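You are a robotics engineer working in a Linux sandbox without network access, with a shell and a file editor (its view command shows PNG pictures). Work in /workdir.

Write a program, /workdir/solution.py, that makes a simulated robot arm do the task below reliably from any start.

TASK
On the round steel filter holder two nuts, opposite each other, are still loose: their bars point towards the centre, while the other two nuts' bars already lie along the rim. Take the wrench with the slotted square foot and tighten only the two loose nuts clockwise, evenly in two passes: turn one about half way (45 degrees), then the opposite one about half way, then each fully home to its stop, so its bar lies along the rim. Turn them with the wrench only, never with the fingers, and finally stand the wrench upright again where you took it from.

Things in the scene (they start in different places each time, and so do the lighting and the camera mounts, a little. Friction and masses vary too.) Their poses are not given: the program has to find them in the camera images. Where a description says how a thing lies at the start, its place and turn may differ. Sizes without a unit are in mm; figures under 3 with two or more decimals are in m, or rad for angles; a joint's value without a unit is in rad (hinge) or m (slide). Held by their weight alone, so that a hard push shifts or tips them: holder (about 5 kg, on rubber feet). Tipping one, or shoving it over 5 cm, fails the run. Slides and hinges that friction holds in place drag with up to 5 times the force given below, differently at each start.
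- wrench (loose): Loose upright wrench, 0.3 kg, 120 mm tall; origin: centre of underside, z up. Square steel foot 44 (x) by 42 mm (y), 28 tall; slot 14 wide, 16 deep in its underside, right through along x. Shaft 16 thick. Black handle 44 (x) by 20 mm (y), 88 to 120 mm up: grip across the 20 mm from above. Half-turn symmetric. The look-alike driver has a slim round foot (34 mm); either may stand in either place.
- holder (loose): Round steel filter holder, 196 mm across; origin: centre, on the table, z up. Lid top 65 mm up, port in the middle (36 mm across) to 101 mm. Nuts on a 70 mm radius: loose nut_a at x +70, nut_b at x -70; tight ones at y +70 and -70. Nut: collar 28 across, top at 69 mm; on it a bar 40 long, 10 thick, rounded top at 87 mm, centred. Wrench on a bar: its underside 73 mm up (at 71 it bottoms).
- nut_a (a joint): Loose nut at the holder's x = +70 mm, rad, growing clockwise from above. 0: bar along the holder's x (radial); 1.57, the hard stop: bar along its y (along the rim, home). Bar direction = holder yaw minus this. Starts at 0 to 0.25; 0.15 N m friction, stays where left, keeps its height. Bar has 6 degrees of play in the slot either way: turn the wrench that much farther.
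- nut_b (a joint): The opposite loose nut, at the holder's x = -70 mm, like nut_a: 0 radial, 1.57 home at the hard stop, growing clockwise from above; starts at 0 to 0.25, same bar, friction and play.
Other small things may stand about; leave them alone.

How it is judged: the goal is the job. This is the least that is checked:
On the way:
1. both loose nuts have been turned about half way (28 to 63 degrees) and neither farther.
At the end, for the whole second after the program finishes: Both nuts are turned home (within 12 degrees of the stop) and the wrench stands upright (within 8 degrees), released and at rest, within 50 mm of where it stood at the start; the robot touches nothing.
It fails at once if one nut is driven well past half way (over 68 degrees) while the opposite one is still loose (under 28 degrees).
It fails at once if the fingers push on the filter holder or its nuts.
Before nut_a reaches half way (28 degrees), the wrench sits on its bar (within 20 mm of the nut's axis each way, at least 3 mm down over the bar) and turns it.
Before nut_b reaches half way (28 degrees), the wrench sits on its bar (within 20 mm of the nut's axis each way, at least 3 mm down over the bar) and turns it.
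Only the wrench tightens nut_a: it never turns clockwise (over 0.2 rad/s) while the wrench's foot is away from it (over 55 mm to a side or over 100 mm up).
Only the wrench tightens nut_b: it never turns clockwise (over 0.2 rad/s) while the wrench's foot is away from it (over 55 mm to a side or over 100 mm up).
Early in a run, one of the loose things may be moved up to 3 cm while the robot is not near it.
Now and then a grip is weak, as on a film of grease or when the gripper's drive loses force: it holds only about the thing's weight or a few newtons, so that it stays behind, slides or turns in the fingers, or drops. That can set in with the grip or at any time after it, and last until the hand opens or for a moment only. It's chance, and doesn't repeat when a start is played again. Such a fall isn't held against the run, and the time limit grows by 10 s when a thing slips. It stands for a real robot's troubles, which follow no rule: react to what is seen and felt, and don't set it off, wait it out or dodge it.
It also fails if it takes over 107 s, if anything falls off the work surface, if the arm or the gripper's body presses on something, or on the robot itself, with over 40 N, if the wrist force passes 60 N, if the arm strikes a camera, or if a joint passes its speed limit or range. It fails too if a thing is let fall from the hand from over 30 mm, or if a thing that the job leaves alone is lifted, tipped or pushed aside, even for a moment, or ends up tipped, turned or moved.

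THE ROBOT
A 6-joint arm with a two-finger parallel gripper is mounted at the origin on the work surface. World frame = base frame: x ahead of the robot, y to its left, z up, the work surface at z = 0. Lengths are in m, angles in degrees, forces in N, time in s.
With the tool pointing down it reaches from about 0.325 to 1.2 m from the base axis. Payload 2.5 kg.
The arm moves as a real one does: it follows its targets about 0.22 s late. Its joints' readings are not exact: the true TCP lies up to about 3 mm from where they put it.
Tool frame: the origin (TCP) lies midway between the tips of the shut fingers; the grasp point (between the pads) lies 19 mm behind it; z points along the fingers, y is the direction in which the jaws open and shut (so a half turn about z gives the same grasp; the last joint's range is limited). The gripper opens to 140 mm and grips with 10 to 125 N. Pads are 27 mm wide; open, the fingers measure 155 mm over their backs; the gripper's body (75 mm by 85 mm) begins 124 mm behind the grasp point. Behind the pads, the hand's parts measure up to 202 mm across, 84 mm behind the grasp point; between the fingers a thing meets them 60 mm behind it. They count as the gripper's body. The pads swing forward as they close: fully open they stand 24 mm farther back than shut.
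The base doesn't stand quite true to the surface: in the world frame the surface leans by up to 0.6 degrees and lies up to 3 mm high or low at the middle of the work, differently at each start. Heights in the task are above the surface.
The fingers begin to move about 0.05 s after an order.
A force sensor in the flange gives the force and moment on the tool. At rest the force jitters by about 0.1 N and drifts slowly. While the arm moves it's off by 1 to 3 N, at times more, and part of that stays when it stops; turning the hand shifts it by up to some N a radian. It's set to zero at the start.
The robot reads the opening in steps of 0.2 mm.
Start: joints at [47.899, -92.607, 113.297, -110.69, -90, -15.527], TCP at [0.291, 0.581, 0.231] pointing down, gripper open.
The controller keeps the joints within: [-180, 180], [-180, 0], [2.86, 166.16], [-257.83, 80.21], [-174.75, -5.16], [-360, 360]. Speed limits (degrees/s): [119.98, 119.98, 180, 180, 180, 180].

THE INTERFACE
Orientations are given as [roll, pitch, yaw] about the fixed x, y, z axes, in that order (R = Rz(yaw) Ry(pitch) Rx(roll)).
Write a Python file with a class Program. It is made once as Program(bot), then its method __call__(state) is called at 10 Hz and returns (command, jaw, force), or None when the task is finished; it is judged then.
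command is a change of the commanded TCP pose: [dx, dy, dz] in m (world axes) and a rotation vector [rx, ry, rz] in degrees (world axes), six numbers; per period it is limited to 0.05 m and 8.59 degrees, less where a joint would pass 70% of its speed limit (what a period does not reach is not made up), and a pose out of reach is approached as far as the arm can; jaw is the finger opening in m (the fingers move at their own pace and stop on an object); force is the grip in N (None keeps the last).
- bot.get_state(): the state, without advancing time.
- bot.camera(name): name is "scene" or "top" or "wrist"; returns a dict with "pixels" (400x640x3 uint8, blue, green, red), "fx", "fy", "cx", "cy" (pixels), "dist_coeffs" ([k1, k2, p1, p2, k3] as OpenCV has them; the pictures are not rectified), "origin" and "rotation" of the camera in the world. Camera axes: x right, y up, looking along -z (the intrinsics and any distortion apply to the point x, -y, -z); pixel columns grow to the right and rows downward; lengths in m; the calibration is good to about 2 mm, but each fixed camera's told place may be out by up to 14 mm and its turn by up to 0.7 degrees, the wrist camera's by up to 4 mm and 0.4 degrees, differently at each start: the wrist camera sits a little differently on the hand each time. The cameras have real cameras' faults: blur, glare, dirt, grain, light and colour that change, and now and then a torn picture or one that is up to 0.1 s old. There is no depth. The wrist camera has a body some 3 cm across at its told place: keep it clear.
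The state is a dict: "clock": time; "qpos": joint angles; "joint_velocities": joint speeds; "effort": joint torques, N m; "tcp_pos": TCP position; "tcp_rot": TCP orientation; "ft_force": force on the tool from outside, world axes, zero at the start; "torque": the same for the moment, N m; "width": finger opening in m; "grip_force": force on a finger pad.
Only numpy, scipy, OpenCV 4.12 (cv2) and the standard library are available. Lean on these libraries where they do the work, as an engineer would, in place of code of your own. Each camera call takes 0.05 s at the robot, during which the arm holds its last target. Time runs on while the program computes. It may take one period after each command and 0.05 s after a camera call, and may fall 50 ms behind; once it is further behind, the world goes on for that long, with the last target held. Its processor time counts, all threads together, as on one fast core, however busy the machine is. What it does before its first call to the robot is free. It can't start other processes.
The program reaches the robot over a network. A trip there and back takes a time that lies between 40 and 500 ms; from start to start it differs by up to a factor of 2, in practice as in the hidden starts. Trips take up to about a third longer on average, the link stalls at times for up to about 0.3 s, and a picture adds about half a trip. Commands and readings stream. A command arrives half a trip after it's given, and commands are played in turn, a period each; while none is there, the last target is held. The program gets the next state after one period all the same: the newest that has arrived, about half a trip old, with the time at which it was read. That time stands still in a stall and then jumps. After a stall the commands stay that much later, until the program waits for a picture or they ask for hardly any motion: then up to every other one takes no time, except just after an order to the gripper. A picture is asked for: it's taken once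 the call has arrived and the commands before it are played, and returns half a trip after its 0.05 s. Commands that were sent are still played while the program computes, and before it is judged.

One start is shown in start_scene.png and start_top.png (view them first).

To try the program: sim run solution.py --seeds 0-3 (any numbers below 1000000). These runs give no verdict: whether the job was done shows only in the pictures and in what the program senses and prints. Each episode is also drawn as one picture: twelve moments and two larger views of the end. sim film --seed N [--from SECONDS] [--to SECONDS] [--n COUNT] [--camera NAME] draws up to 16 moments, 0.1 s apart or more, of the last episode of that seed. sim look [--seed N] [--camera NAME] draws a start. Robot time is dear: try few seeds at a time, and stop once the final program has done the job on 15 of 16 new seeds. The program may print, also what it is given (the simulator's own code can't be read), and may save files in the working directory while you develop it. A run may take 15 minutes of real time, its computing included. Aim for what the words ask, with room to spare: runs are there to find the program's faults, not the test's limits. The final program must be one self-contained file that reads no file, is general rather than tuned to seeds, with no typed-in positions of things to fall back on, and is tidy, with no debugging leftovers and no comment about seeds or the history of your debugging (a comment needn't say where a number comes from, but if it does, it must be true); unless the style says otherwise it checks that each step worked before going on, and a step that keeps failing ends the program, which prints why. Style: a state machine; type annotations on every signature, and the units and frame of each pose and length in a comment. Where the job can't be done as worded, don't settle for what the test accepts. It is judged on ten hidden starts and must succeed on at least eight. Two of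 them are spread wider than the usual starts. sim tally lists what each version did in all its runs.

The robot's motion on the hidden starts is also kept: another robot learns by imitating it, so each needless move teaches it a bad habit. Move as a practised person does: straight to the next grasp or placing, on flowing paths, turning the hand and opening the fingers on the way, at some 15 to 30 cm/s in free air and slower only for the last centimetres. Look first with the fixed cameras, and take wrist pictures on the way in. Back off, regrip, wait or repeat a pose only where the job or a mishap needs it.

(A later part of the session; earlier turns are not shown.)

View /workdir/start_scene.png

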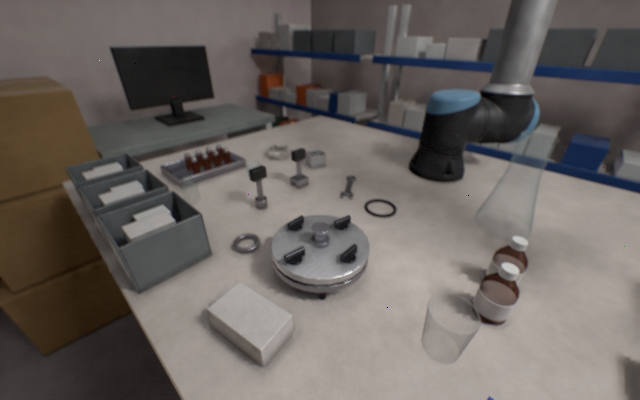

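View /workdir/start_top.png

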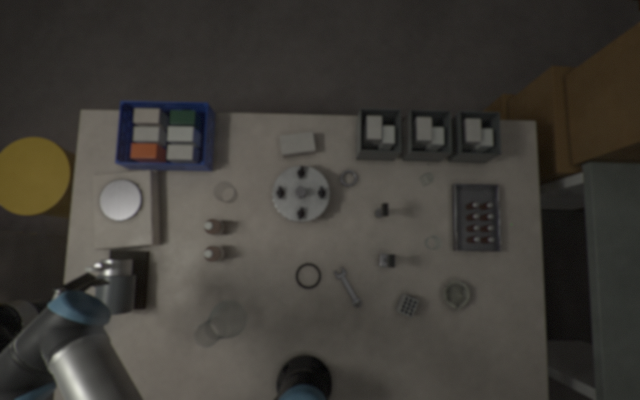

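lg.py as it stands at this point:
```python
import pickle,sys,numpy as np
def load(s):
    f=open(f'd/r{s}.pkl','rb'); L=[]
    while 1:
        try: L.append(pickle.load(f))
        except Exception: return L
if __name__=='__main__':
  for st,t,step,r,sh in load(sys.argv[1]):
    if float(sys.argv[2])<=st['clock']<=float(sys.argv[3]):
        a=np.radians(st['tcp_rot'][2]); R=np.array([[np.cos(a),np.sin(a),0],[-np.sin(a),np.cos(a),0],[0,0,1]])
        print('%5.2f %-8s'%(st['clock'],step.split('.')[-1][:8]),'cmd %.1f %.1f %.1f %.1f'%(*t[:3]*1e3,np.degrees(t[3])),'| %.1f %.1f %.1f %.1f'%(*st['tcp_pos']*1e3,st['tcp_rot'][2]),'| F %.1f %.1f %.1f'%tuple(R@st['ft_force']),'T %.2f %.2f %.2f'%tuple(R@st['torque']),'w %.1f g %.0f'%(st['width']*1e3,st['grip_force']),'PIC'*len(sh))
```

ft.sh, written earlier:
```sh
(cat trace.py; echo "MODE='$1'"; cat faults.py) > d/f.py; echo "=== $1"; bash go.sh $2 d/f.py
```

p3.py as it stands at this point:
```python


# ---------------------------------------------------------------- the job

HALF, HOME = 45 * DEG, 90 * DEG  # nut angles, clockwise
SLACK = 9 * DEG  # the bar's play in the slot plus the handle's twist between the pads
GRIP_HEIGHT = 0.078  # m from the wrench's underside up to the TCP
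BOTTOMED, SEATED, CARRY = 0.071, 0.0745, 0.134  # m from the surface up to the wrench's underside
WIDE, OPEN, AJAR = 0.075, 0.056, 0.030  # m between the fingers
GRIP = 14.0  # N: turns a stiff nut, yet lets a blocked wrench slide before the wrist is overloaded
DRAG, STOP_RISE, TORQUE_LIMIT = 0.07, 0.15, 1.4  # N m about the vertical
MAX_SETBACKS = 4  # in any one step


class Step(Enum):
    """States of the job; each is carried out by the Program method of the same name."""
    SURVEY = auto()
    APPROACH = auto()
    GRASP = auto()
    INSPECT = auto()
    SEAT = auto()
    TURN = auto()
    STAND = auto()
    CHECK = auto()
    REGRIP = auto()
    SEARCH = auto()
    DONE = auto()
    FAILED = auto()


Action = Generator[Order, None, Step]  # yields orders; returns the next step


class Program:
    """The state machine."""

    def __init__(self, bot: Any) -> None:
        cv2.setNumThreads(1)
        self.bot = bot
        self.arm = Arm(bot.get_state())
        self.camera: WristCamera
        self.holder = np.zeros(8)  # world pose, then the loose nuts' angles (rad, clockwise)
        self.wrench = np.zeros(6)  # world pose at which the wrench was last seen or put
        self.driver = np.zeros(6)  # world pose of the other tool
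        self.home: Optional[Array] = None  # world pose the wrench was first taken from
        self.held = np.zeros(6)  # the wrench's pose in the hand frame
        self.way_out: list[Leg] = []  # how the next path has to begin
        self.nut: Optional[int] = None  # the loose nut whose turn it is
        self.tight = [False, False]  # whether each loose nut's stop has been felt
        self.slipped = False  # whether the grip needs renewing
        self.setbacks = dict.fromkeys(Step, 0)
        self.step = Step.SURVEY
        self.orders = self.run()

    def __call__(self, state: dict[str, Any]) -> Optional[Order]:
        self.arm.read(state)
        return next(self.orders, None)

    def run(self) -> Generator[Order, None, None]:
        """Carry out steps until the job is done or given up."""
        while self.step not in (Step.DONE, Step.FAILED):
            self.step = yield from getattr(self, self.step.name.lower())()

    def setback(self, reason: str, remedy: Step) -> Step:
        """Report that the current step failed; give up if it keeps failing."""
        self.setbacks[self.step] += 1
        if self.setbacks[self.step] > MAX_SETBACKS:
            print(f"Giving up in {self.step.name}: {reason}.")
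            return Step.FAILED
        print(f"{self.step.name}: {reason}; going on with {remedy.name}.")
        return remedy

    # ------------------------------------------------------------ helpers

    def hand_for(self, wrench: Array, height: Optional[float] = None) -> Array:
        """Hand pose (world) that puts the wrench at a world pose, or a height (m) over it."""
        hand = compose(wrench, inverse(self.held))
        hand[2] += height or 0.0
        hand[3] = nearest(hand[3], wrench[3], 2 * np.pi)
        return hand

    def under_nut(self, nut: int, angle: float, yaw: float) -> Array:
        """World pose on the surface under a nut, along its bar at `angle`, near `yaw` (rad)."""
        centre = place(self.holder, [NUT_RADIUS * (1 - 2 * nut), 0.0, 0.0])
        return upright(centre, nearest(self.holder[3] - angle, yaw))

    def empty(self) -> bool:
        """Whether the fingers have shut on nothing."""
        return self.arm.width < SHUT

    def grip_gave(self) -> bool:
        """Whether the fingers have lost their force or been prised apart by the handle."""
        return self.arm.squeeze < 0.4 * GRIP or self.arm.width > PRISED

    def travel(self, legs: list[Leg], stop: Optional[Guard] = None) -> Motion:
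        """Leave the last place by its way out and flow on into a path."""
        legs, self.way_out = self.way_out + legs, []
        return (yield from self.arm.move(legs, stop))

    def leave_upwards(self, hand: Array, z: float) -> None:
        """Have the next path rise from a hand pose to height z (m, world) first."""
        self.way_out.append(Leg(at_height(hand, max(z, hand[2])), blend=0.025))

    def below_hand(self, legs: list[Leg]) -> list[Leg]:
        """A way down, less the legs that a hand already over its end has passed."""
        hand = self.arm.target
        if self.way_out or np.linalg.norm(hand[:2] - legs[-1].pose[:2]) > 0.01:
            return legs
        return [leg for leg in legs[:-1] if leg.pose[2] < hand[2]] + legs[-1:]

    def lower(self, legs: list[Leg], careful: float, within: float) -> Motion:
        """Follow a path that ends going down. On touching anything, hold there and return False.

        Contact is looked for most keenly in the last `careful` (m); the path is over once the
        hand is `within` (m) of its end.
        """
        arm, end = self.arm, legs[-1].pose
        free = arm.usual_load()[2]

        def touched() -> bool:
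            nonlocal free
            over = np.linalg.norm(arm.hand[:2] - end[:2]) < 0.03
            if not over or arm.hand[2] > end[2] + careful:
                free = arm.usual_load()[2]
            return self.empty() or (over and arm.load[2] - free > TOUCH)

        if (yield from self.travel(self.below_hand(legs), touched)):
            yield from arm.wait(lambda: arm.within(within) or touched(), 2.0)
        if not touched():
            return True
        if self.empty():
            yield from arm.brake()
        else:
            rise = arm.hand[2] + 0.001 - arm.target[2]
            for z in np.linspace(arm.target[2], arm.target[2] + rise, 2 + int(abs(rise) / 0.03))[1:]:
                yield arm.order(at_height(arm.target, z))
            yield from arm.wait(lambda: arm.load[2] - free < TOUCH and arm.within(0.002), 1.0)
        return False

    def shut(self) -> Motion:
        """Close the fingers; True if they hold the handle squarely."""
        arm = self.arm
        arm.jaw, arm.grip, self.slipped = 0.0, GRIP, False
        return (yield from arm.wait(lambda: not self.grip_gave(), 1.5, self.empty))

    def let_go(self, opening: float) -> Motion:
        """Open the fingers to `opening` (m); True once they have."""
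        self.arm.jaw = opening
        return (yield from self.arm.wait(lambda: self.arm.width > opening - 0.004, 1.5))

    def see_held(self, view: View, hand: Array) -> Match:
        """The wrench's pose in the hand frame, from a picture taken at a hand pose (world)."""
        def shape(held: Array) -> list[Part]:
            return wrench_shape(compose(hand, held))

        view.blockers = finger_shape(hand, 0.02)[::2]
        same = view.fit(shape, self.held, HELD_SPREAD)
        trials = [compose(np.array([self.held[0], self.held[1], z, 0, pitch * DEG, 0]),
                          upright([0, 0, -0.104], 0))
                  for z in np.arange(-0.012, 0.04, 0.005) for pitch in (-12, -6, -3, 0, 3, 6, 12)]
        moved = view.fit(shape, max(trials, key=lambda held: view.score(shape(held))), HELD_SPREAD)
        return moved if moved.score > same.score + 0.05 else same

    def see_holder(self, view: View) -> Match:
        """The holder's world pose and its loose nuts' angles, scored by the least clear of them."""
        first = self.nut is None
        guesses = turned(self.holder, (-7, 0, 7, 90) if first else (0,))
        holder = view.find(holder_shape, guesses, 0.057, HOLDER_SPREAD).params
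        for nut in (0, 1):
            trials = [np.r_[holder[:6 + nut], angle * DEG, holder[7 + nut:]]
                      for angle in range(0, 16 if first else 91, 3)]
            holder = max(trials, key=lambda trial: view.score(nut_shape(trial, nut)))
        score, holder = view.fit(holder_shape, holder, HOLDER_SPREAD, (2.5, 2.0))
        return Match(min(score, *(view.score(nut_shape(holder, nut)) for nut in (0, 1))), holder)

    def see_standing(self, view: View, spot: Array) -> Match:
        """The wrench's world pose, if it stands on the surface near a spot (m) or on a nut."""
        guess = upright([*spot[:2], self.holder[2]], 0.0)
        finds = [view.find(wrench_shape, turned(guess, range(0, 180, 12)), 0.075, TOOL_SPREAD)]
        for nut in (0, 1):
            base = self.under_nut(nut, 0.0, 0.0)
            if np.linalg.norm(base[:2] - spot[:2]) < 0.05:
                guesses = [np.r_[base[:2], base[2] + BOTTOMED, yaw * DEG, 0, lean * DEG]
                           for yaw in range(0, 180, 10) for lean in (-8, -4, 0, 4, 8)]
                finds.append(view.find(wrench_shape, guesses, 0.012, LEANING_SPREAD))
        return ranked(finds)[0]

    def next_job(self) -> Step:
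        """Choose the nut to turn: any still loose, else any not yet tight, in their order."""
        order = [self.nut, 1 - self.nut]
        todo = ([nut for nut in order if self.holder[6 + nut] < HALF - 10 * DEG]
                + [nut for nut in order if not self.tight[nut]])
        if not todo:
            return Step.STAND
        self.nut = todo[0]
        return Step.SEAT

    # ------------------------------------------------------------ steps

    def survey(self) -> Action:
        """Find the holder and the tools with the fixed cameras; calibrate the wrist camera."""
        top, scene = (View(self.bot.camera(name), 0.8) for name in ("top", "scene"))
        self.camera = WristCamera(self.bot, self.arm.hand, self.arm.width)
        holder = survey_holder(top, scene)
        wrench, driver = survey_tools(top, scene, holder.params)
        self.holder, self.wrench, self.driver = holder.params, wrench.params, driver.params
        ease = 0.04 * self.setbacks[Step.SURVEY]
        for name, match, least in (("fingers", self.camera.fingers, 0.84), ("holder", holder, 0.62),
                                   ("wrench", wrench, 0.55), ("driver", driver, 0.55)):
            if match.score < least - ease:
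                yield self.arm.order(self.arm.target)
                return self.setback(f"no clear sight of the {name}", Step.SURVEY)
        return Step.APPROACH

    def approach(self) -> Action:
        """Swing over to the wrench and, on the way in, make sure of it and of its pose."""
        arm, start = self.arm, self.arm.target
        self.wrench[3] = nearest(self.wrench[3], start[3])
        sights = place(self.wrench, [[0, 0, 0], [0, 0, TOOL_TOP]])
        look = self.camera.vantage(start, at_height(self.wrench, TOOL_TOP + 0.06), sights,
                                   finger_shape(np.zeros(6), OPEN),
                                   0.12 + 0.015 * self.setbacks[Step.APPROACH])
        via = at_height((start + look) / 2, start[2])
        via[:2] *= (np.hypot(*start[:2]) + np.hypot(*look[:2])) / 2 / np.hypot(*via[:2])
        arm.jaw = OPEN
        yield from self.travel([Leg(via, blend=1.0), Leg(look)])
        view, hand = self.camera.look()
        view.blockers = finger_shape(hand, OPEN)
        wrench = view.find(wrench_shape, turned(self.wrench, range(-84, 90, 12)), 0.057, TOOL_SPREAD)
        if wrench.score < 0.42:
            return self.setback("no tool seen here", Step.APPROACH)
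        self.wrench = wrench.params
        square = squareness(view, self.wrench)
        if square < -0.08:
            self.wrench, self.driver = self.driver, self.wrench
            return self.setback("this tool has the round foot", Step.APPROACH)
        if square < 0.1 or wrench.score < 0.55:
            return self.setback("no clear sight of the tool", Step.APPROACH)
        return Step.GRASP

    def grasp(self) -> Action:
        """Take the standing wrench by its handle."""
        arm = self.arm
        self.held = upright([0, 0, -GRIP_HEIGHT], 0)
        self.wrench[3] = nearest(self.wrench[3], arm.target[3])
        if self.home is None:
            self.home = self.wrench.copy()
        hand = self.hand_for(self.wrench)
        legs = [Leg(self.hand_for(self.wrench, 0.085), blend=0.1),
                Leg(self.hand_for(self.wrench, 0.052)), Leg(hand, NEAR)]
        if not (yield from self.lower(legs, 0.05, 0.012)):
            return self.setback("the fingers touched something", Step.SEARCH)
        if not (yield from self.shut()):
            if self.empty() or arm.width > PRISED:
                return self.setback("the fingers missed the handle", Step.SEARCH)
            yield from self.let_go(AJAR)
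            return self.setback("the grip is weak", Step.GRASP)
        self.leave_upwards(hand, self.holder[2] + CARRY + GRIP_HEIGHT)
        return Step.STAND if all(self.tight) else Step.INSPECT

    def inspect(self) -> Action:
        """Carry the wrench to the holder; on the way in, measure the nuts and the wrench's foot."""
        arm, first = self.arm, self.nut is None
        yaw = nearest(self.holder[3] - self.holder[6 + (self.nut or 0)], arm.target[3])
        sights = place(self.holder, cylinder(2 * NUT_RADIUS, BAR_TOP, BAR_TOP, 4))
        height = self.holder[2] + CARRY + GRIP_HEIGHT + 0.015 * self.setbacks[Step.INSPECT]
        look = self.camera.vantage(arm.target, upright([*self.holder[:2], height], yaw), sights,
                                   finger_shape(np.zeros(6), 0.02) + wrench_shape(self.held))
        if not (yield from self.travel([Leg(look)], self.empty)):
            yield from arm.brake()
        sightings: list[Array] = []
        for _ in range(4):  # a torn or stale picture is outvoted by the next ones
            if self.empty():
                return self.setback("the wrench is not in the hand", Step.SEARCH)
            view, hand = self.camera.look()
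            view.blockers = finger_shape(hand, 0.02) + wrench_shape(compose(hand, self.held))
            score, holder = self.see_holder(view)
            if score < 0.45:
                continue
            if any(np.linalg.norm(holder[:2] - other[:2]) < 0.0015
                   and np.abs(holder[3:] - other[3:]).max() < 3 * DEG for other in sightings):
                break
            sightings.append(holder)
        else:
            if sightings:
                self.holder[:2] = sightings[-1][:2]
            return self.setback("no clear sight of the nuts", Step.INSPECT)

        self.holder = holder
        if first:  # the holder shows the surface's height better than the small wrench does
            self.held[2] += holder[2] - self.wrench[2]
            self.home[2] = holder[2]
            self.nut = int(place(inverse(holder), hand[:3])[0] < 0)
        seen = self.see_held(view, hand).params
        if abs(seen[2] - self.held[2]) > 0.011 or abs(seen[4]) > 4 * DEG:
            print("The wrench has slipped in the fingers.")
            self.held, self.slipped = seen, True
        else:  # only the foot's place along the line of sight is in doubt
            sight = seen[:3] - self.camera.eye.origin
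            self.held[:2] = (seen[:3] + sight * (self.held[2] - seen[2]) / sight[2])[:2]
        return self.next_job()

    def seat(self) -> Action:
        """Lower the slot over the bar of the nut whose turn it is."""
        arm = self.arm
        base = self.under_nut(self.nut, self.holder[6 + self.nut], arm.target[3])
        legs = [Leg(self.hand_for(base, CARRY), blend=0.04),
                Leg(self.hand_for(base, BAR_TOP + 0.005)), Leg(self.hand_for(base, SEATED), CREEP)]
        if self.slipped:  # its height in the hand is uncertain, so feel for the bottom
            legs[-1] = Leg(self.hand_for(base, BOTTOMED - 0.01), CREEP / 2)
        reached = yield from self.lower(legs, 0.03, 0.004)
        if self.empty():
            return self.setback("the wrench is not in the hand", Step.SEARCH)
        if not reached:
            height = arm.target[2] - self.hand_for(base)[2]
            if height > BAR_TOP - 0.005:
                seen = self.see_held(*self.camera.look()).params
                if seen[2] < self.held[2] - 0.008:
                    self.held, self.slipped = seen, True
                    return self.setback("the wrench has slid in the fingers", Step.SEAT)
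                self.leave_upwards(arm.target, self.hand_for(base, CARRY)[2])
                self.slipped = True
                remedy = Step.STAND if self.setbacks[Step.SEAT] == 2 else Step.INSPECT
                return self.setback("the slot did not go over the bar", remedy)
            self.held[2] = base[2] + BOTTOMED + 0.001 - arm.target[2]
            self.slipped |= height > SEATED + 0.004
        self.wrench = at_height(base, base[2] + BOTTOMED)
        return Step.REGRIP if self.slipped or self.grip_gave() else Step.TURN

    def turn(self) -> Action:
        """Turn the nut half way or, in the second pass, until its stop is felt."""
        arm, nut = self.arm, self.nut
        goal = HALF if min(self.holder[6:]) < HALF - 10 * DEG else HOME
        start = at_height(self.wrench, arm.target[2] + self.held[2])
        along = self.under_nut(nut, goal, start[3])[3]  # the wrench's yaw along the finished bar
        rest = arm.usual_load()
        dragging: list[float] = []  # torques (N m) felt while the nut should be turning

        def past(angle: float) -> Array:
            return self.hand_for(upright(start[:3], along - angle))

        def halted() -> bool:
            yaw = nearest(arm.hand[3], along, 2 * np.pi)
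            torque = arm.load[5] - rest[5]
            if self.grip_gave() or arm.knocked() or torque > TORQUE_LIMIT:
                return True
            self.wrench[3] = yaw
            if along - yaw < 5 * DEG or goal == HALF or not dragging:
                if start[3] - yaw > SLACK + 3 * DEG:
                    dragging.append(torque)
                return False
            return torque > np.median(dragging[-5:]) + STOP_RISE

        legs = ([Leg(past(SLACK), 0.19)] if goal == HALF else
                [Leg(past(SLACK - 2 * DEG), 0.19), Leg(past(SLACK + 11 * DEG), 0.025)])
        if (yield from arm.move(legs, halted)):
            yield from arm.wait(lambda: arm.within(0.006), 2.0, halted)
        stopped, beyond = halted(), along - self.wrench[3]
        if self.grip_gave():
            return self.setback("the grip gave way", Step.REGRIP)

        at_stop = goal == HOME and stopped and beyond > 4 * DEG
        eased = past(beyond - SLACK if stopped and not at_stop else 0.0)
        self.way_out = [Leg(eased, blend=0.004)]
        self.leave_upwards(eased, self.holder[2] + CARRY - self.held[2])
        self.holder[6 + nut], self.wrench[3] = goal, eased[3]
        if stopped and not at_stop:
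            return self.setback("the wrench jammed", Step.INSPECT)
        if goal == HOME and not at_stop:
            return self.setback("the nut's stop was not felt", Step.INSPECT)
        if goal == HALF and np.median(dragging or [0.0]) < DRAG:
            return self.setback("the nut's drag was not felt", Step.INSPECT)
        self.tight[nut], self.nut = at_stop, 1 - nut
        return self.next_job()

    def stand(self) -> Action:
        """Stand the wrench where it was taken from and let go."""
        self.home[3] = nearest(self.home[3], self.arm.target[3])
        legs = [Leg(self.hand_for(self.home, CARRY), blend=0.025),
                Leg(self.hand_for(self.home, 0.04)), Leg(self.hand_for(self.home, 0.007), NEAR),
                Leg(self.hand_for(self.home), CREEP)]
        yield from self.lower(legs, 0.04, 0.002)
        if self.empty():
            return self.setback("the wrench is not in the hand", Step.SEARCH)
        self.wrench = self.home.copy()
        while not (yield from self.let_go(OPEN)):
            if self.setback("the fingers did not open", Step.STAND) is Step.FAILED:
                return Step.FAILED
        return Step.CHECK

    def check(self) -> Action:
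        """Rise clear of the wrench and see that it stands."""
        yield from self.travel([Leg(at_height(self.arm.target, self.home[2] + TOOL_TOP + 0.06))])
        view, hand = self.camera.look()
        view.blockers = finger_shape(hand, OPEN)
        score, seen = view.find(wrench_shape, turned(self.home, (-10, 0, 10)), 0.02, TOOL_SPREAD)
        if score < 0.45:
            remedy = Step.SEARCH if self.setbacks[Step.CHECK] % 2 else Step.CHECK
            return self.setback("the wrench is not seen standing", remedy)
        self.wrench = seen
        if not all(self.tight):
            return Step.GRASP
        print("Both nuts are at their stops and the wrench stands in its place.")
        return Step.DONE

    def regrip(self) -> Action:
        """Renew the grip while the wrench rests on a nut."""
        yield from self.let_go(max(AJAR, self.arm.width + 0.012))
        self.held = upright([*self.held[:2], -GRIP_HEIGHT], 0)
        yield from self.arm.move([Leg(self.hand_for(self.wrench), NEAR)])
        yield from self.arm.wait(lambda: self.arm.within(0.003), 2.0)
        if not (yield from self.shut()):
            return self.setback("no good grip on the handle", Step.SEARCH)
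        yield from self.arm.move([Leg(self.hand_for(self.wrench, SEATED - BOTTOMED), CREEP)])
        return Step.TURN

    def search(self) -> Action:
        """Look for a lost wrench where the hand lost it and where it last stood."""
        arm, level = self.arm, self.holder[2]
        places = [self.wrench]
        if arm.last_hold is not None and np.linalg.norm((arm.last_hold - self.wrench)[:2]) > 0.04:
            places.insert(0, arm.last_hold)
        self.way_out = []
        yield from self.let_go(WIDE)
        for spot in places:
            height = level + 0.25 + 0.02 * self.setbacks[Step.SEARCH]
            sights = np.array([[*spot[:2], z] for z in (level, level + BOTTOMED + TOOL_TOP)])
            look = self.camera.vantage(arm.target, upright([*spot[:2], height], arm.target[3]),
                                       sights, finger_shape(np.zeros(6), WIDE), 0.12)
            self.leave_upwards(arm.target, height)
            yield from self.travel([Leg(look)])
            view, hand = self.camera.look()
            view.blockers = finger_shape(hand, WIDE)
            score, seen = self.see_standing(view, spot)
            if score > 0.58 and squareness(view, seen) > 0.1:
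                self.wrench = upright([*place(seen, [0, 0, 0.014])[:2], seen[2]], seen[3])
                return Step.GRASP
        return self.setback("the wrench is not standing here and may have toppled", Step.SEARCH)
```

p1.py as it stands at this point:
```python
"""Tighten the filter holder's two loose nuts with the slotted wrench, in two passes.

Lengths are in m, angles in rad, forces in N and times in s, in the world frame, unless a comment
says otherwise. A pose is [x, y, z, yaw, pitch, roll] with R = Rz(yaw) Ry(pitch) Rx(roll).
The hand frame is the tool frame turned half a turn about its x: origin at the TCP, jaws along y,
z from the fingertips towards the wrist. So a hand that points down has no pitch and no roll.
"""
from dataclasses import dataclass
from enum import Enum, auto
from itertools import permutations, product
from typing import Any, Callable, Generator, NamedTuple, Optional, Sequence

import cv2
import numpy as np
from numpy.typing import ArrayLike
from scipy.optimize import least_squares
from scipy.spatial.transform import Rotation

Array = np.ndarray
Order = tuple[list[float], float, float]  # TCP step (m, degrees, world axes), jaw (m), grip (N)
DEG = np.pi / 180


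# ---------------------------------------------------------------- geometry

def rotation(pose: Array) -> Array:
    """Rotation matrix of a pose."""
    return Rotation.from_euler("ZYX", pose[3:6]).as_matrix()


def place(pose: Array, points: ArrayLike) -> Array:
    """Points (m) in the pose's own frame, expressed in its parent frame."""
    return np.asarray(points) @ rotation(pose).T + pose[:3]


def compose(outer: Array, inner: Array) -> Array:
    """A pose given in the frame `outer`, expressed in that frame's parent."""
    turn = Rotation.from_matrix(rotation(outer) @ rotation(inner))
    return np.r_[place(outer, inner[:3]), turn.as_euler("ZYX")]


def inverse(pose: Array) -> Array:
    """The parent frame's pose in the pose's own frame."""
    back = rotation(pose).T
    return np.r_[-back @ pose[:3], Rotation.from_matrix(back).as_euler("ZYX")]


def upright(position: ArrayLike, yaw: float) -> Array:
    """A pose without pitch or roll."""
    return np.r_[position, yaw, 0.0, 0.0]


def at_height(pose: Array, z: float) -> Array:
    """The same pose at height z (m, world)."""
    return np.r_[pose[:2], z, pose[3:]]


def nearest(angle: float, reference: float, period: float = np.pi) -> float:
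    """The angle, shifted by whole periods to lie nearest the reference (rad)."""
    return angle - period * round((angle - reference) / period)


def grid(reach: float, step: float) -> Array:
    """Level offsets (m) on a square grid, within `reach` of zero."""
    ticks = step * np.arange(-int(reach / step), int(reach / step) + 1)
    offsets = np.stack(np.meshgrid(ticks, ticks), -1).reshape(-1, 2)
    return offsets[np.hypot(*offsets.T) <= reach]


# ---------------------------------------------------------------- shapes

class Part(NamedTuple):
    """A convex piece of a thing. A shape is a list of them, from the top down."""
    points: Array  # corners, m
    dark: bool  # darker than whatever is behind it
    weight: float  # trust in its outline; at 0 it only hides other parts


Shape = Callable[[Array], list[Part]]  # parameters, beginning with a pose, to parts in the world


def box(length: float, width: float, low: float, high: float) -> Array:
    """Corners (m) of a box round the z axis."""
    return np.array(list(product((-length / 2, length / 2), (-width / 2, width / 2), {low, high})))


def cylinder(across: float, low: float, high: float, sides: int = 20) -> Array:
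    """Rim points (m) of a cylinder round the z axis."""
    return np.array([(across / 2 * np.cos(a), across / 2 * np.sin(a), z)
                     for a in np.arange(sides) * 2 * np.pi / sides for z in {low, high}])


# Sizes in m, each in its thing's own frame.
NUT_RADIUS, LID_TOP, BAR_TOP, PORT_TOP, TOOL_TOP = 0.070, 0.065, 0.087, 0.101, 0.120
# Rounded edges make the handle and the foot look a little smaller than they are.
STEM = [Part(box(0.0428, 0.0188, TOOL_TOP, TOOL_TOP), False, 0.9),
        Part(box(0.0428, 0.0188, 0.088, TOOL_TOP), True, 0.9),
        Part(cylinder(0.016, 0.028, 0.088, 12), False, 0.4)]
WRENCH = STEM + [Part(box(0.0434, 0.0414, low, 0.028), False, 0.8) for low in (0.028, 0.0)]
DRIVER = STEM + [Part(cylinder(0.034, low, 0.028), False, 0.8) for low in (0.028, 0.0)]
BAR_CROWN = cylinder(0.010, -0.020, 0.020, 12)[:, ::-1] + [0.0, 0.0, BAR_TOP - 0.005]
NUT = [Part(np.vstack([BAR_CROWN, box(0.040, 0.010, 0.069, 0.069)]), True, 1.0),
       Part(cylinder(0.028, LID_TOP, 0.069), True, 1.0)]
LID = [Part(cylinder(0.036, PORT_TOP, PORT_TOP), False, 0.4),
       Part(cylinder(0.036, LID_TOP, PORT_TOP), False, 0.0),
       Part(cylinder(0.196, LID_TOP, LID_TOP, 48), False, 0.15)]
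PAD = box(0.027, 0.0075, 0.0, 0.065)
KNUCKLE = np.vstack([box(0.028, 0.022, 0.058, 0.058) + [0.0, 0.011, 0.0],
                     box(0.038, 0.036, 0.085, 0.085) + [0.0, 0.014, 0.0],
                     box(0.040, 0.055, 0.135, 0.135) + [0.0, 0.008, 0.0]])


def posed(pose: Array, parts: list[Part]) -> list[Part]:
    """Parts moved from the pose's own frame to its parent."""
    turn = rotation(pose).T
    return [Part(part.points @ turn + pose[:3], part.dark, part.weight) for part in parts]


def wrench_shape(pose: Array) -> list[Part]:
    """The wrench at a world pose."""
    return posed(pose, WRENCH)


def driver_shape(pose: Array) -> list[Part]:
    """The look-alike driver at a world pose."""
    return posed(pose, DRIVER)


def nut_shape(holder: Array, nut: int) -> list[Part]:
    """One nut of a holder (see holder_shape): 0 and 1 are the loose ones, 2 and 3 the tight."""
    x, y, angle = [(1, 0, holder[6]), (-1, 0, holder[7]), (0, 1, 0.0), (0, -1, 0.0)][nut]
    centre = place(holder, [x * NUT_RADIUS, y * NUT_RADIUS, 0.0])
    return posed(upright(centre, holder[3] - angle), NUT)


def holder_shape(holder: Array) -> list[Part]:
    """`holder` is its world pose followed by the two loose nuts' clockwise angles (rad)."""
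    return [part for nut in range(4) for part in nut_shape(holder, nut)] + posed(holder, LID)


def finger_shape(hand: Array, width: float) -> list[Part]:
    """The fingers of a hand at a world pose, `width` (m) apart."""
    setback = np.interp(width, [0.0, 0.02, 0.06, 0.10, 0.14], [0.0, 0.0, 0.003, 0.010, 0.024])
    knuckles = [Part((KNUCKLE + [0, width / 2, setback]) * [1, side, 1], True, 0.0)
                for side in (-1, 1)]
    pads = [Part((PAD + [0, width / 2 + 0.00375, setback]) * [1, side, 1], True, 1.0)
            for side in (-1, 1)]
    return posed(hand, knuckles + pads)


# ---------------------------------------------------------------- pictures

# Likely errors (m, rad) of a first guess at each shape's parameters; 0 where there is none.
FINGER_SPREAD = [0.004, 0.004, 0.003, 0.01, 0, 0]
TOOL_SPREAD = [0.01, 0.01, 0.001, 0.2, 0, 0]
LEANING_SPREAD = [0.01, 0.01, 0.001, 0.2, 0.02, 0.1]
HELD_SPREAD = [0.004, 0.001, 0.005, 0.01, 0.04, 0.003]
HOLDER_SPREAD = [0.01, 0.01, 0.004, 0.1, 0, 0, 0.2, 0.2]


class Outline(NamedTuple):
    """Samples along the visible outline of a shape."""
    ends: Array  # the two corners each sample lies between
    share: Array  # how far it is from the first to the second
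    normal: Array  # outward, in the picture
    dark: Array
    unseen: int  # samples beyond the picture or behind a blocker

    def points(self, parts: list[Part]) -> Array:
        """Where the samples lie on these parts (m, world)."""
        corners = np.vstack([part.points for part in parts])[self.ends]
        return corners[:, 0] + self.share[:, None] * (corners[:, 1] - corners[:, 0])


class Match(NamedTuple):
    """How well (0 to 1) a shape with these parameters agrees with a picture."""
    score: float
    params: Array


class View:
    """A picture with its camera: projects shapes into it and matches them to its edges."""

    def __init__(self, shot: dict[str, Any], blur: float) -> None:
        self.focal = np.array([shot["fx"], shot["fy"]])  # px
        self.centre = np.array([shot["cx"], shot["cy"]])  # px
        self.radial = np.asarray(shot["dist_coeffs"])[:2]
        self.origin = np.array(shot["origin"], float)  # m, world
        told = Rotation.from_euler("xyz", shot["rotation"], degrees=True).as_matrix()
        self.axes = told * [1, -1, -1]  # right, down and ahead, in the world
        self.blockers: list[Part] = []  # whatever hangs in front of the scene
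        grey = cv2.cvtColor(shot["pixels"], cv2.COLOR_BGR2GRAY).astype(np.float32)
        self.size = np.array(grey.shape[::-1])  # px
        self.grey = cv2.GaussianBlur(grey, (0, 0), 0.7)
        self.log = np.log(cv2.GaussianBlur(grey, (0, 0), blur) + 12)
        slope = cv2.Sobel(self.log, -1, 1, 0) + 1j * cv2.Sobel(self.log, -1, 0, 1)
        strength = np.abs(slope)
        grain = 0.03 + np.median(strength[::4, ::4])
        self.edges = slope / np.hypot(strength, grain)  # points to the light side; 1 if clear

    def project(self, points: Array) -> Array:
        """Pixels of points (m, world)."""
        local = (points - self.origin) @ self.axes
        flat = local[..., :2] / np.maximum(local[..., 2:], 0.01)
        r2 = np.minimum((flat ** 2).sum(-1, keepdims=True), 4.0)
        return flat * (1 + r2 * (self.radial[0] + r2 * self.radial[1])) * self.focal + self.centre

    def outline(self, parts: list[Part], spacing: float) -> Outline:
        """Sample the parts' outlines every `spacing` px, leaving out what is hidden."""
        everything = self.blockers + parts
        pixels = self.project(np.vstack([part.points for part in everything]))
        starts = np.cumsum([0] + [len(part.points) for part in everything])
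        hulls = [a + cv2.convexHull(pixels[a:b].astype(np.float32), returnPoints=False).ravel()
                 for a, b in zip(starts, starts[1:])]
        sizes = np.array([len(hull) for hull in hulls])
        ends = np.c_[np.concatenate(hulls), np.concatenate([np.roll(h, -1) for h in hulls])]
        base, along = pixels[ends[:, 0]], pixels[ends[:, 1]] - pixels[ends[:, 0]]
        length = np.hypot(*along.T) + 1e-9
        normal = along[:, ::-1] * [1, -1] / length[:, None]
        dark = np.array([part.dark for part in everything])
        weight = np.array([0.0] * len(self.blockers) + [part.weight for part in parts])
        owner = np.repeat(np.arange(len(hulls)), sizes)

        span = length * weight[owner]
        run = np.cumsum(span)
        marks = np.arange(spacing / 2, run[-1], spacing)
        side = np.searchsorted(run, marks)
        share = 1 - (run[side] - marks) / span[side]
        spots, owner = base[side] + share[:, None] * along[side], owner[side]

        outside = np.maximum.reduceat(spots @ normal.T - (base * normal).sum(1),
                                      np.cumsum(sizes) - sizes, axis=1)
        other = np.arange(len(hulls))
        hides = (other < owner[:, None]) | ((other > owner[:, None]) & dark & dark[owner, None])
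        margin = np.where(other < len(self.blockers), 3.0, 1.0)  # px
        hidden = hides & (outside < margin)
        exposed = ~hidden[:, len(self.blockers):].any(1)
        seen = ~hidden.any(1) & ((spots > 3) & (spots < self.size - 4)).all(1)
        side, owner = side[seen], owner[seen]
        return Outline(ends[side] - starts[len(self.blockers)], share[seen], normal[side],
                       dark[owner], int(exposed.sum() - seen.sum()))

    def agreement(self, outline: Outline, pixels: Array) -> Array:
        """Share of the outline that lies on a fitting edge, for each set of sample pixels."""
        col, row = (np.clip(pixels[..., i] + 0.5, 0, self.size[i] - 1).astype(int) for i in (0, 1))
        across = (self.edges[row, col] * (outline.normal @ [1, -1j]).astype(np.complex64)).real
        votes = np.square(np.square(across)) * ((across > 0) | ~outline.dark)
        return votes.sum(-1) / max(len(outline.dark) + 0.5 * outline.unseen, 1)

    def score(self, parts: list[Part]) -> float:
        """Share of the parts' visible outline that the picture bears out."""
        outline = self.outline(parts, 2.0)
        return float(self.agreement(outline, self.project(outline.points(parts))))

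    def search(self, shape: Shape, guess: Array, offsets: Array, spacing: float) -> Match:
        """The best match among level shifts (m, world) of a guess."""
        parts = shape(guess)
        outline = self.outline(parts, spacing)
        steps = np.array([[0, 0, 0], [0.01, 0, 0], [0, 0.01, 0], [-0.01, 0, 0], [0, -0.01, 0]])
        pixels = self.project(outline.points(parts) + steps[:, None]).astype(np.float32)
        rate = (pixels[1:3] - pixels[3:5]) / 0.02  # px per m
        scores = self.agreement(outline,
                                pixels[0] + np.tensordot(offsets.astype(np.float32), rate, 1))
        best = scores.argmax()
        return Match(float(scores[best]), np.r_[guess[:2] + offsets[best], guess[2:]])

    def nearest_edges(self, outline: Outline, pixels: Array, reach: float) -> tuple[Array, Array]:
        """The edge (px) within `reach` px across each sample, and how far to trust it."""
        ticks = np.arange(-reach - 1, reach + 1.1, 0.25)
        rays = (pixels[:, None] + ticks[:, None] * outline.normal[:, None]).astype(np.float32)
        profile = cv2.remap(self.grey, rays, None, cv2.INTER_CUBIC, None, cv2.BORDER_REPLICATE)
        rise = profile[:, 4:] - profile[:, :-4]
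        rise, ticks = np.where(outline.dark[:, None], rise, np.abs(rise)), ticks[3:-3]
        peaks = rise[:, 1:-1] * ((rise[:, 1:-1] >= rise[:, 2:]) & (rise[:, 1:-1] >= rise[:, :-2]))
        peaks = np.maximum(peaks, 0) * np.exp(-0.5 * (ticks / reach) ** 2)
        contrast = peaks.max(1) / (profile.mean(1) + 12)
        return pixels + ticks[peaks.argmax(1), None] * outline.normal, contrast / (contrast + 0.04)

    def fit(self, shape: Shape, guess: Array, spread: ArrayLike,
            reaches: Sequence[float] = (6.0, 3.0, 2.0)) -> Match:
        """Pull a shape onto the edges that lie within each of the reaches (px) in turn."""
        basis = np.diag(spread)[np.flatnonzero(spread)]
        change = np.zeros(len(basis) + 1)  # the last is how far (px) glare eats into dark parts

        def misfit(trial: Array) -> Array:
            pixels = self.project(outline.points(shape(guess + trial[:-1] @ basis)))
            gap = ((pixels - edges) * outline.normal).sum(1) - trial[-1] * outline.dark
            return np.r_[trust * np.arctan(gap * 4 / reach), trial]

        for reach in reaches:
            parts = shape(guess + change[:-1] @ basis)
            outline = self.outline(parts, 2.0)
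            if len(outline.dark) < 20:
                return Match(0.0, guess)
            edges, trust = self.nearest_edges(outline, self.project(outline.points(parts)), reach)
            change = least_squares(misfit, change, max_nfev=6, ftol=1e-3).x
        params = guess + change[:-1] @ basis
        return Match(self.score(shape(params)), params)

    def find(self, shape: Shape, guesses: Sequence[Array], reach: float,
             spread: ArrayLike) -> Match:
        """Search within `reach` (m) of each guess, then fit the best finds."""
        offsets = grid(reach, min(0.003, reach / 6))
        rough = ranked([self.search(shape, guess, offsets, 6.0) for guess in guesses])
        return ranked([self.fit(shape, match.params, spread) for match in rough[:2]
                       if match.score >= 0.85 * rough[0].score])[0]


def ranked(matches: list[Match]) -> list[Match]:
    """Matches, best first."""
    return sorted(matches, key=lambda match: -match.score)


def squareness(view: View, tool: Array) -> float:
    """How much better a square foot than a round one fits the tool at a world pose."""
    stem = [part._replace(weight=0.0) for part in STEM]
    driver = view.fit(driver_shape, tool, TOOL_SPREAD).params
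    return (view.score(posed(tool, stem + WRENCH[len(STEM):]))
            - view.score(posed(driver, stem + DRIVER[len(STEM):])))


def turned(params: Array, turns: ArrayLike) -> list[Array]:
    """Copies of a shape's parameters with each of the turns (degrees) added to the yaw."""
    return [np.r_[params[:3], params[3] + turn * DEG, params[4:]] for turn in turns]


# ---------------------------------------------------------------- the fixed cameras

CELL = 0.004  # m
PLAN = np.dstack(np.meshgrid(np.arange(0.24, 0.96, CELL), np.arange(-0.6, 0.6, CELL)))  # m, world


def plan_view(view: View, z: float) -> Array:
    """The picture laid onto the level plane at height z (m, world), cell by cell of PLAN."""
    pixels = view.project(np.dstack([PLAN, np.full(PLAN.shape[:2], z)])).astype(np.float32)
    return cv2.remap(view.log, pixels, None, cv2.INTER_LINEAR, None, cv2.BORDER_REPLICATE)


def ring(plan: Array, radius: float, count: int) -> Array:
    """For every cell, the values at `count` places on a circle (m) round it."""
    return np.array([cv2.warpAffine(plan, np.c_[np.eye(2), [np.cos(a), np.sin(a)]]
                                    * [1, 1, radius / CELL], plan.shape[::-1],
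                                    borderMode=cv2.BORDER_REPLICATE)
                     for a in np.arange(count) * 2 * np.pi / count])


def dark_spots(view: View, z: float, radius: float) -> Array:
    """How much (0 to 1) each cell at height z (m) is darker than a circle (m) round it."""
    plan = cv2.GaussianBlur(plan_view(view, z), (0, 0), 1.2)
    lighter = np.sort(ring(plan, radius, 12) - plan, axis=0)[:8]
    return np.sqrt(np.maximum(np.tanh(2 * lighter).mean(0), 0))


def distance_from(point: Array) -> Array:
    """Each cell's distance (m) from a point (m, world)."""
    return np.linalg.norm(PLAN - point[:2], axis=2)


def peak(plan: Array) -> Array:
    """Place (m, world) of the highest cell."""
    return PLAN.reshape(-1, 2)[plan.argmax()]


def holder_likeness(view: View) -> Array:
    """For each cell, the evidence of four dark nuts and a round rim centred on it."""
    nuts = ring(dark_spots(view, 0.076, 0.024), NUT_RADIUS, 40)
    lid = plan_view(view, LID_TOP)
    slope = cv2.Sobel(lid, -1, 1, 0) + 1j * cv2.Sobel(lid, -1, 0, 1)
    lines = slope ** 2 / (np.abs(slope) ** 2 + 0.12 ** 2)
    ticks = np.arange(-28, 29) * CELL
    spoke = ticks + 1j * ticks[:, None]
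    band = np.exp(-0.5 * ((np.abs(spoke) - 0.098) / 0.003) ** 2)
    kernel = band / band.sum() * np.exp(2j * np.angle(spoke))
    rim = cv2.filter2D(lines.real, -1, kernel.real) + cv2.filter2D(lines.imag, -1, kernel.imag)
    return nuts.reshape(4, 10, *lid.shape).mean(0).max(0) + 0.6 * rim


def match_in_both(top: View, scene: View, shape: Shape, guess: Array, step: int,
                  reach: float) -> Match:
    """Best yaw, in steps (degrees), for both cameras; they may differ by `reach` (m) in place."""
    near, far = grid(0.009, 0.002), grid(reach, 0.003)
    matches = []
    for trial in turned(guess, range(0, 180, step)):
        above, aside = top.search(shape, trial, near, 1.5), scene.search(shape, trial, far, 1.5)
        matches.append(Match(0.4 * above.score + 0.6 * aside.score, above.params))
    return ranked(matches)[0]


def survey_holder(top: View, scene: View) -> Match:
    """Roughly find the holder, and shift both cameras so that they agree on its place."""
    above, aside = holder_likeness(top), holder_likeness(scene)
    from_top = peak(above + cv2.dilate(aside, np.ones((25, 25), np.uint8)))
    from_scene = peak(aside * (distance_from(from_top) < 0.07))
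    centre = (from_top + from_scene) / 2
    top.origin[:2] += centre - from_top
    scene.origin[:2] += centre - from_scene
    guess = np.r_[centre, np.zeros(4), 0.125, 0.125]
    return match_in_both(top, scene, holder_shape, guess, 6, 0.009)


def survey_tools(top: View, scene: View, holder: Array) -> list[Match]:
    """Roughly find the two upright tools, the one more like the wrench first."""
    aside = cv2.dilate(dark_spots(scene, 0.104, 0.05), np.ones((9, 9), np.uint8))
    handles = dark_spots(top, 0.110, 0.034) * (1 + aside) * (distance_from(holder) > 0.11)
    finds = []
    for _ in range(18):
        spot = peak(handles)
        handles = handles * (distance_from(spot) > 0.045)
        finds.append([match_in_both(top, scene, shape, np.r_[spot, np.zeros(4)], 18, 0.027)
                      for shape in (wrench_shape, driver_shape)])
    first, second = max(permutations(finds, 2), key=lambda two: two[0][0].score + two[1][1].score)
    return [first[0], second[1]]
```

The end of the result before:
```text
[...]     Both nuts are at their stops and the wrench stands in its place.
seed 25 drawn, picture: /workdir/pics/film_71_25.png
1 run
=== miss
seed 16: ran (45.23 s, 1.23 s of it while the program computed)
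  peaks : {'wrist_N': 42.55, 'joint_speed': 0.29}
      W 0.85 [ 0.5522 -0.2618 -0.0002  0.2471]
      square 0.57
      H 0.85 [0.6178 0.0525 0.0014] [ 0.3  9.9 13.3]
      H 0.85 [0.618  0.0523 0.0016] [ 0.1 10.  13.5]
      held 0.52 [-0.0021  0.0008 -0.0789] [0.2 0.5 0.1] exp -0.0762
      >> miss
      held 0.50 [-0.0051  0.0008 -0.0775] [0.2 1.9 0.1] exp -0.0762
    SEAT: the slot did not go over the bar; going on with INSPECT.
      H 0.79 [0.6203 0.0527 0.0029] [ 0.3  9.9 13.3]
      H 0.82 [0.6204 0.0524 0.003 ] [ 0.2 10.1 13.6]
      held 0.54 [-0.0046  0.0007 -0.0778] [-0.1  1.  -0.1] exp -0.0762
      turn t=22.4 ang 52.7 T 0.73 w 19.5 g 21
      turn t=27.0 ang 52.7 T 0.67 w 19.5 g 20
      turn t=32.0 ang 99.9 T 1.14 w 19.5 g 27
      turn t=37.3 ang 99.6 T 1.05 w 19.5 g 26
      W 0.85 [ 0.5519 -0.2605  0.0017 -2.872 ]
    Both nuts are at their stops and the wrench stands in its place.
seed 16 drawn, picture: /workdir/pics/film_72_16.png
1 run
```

```bash
cd /workdir; python3 - <<'E'
from lg import *
o=[]
for s in range(18):
    L=load(s); F=np.array([l[0]['ft_force'][2] for l in L]); Z=np.array([l[0]['tcp_pos'][2] for l in L])
    o.append(max(F[i]-np.median(F[i-8:i-3]) for i in range(9,len(L)) if Z[i]<Z[i-1]-5e-4 and Z[i]>.085))
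print(np.round(o,1))
s=open('p3.py').read()
s=s.replace('''            if not over or arm.hand[2] > end[2] + careful:
                free = arm.usual_load()[2]
            return self.empty() or (over and arm.load[2] - free > TOUCH)
''','''            close = over and arm.hand[2] < end[2] + careful
            if not close:
                free = arm.usual_load()[2]
            return self.empty() or (over and arm.load[2] - free > (TOUCH if close else 2 * TOUCH))
''')
s=s.replace('''        yield from self.lower(legs, 0.04, 0.002)
''','''        if not (yield from self.lower(legs, 0.04, 0.002)) and arm.target[2] > legs[-1].pose[2] + 0.005:
            yield from self.lower(legs[-1:], CARRY, 0.002)  # touched early: make sure it stands
''').replace("        self.home[3] = nearest(self.home[3], self.arm.target[3])","        arm = self.arm\n        self.home[3] = nearest(self.home[3], arm.target[3])")
s=s.replace("arm.within(0.006), 2.0, halted","arm.within(0.02 if goal == HALF else 0.004), 2.0, halted")
s=s.replace("self.driver = np.zeros(6)  # world pose of the other tool","self.others: list[Array] = []  # world poses of what else might be the wrench")
s=s.replace('''        wrench, driver = survey_tools(top, scene, holder.params)
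        self.holder, self.wrench, self.driver = holder.params, wrench.params, driver.params
''','''        tools = survey_tools(top, scene, holder.params)
        self.holder = holder.params
        self.wrench, *self.others = [tool.params for tool in tools]
''').replace('("wrench", wrench, 0.55), ("driver", driver, 0.55)','("wrench", tools[0], 0.55), ("driver", tools[1], 0.55)')
a=s.index("        if wrench.score < 0.42"); b=s.index("        return Step.GRASP")
s=s[:a]+'''        square = squareness(view, seen)
        if score > 0.42:
            self.wrench = seen
        if score > 0.55 and square > 0.1:
            return Step.GRASP
        if (square < -0.08) if score > 0.42 else self.setbacks[Step.APPROACH]:
            self.wrench, *self.others = self.others + [self.wrench]
            return self.setback("this is not the wrench", Step.APPROACH)
        return self.setback("no clear sight of the wrench", Step.APPROACH)'''+s[b+len("        return Step.GRASP"):]
s=s.replace("        wrench = view.find(wrench_shape, turned(self.wrench, range(-84, 90, 12)), 0.057, TOOL_SPREAD)","        guesses = turned(self.wrench, range(-84, 90, 12))\n        score, seen = view.find(wrench_shape, guesses, ASTRAY, TOOL_SPREAD)")
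s=s.replace("guesses, 0.057,","guesses, ASTRAY,").replace("MAX_SETBACKS =","ASTRAY = 0.057  # m: how far a thing may be from where the fixed cameras saw it\nMAX_SETBACKS =")
s=s.replace("upright([*self.held[:2], -GRIP_HEIGHT], 0)","upright([0, self.held[1], -GRIP_HEIGHT], 0)")
s=s.replace("GRIP = 14.0  # N: turns a stiff nut, yet lets a blocked wrench slide before the wrist is overloaded","GRIP = 14.0  # N: enough for a stiff nut, and light so that a blocked wrench can give in the fingers")
s=s.replace("height = self.holder[2] + CARRY + GRIP_HEIGHT + 0.015 * self.setbacks[Step.INSPECT]","extra = 0.015 * self.setbacks[Step.INSPECT] + (0.0 if first else 0.02)  # m\n        height = self.holder[2] + CARRY + GRIP_HEIGHT + extra")
open('p3.py','w').write(s)
s=open('p1.py').read()
s=s.replace('"""Roughly find the two upright tools, the one more like the wrench first."""','"""Rough world poses of the wrench, the driver and the next most wrench-like thing."""')
s=s.replace("    return [first[0], second[1]]","    rest = [find[0] for find in finds if find is not first and find is not second]\n    return [first[0], second[1], ranked(rest)[0]]")
open('p1.py','w').write(s)
E
cat >> faults.py <<'E'
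_st=_P.stand
def _s2(s):
    if MODE=='swap_low' and not _F['done']: _F['done']=True; s.held[2]+=.018; print('  >> low')
    return (yield from _st(s))
_P.stand=_s2
_sv=survey_tools
def survey_tools(*a):
    t=_sv(*a); return [t[1],t[0],t[2]] if MODE=='swap_low' else t
_gr=_P.grasp
def _g2(s):
    if MODE=='high' and not _F['done']:
        _F['done']=True; s.home=s.wrench.copy(); s.wrench[2]+=.017; print('  >> high')
        r=yield from _gr(s); s.wrench[2]-=.017; return r
    return (yield from _gr(s))
_P.grasp=_g2
E
bash ft.sh swap_low 26-27; bash ft.sh high 28
```

```text
[ 2.5  2.4  1.9  3.3  2.   2.7  3.2  9.4  2.6  3.8  3.   3.6  3.6  3.8
  1.8  2.4 47.3  3.6]
=== swap_low
seed 26: stopped at 35.43 s: the force at the wrist passed 60 N (35.43 s, 0.88 s of it while the program computed)
  peaks : {'wrist_N': 60.29, 'joint_speed': 0.44}
      W 0.53 [ 0.5894 -0.3334  0.0002 -0.2847]
      square -0.50
    APPROACH: this is not the wrench; going on with APPROACH.
      W 0.45 [ 0.4236 -0.2643 -0.0001 -0.0572]
      square 0.36
    APPROACH: no clear sight of the wrench; going on with APPROACH.
      W 0.82 [ 0.4225 -0.2635 -0.0013 -0.0918]
      square 0.55
      H 0.73 [ 0.4697 -0.1166 -0.0007] [16.3  7.4  2.8]
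      H 0.71 [ 0.4698 -0.117  -0.0009] [16.   7.8  2.7]
      held 0.45 [ 0.0021 -0.0008 -0.0728] [0.  0.8 0.2] exp -0.0777
      turn t=15.2 ang 50.0 T 0.69 w 19.7 g 22
      turn t=19.8 ang 50.0 T 0.56 w 19.7 g 20
      turn t=24.7 ang 99.3 T 0.98 w 19.7 g 25
      turn t=30.0 ang 98.8 T 0.81 w 19.7 g 23
      >> low
seed 27: ran (37.87 s, 0.91 s of it while the program computed)
  peaks : {'wrist_N': 51.4, 'joint_speed': 0.39}
      W 0.49 [ 0.4679 -0.2465  0.002  -0.291 ]
      square -0.25
    APPROACH: this is not the wrench; going on with APPROACH.
      W 0.69 [ 0.5825 -0.2681  0.0018 -0.5679]
      square 0.64
      H 0.77 [0.5587 0.0365 0.0021] [164.1   5.1  12.9]
      H 0.80 [0.5589 0.036  0.0034] [163.9   4.3  13. ]
      held 0.51 [-0.0016 -0.0008 -0.076 ] [-0.1 -0.1  0.3] exp -0.0764
      turn t=14.7 ang 51.0 T 0.56 w 19.5 g 20
      turn t=19.0 ang 49.8 T 0.63 w 19.5 g 21
      turn t=23.9 ang 99.3 T 0.86 w 19.5 g 25
      turn t=29.2 ang 100.0 T 0.96 w 19.5 g 28
      >> low
      W 0.88 [ 0.576  -0.2644  0.002  -0.5682]
    Both nuts are at their stops and the wrench stands in its place.
seed 26 drawn, picture: /workdir/pics/film_74_26.png
seed 27 drawn, picture: /workdir/pics/film_74_27.png
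2 run
=== high
seed 28: ran (37.98 s, 0.93 s of it while the program computed)
  peaks : {'wrist_N': 24.09, 'joint_speed': 0.32}
      W 0.75 [ 0.646  -0.2626  0.0005  0.6098]
      square 0.47
      >> high
      H 0.83 [0.5228 0.1803 0.0028] [175.7  13.2   0.9]
      H 0.83 [0.5231 0.18   0.0035] [175.5  13.4   0.8]
      held 0.52 [ 0.0005 -0.0004 -0.0864] [-0.  -0.9 -0. ] exp -0.0749
    The wrench has slipped in the fingers.
      turn t=16.5 ang 50.9 T 0.69 w 19.5 g 20
      turn t=21.1 ang 51.1 T 0.38 w 19.5 g 17
      turn t=25.9 ang 99.7 T 1.01 w 19.5 g 26
      turn t=30.9 ang 99.0 T 0.70 w 19.5 g 21
      W 0.83 [ 0.6466 -0.2621  0.0032 -2.514 ]
    Both nuts are at their stops and the wrench stands in its place.
seed 28 drawn, picture: /workdir/pics/film_75_28.png
1 run
```

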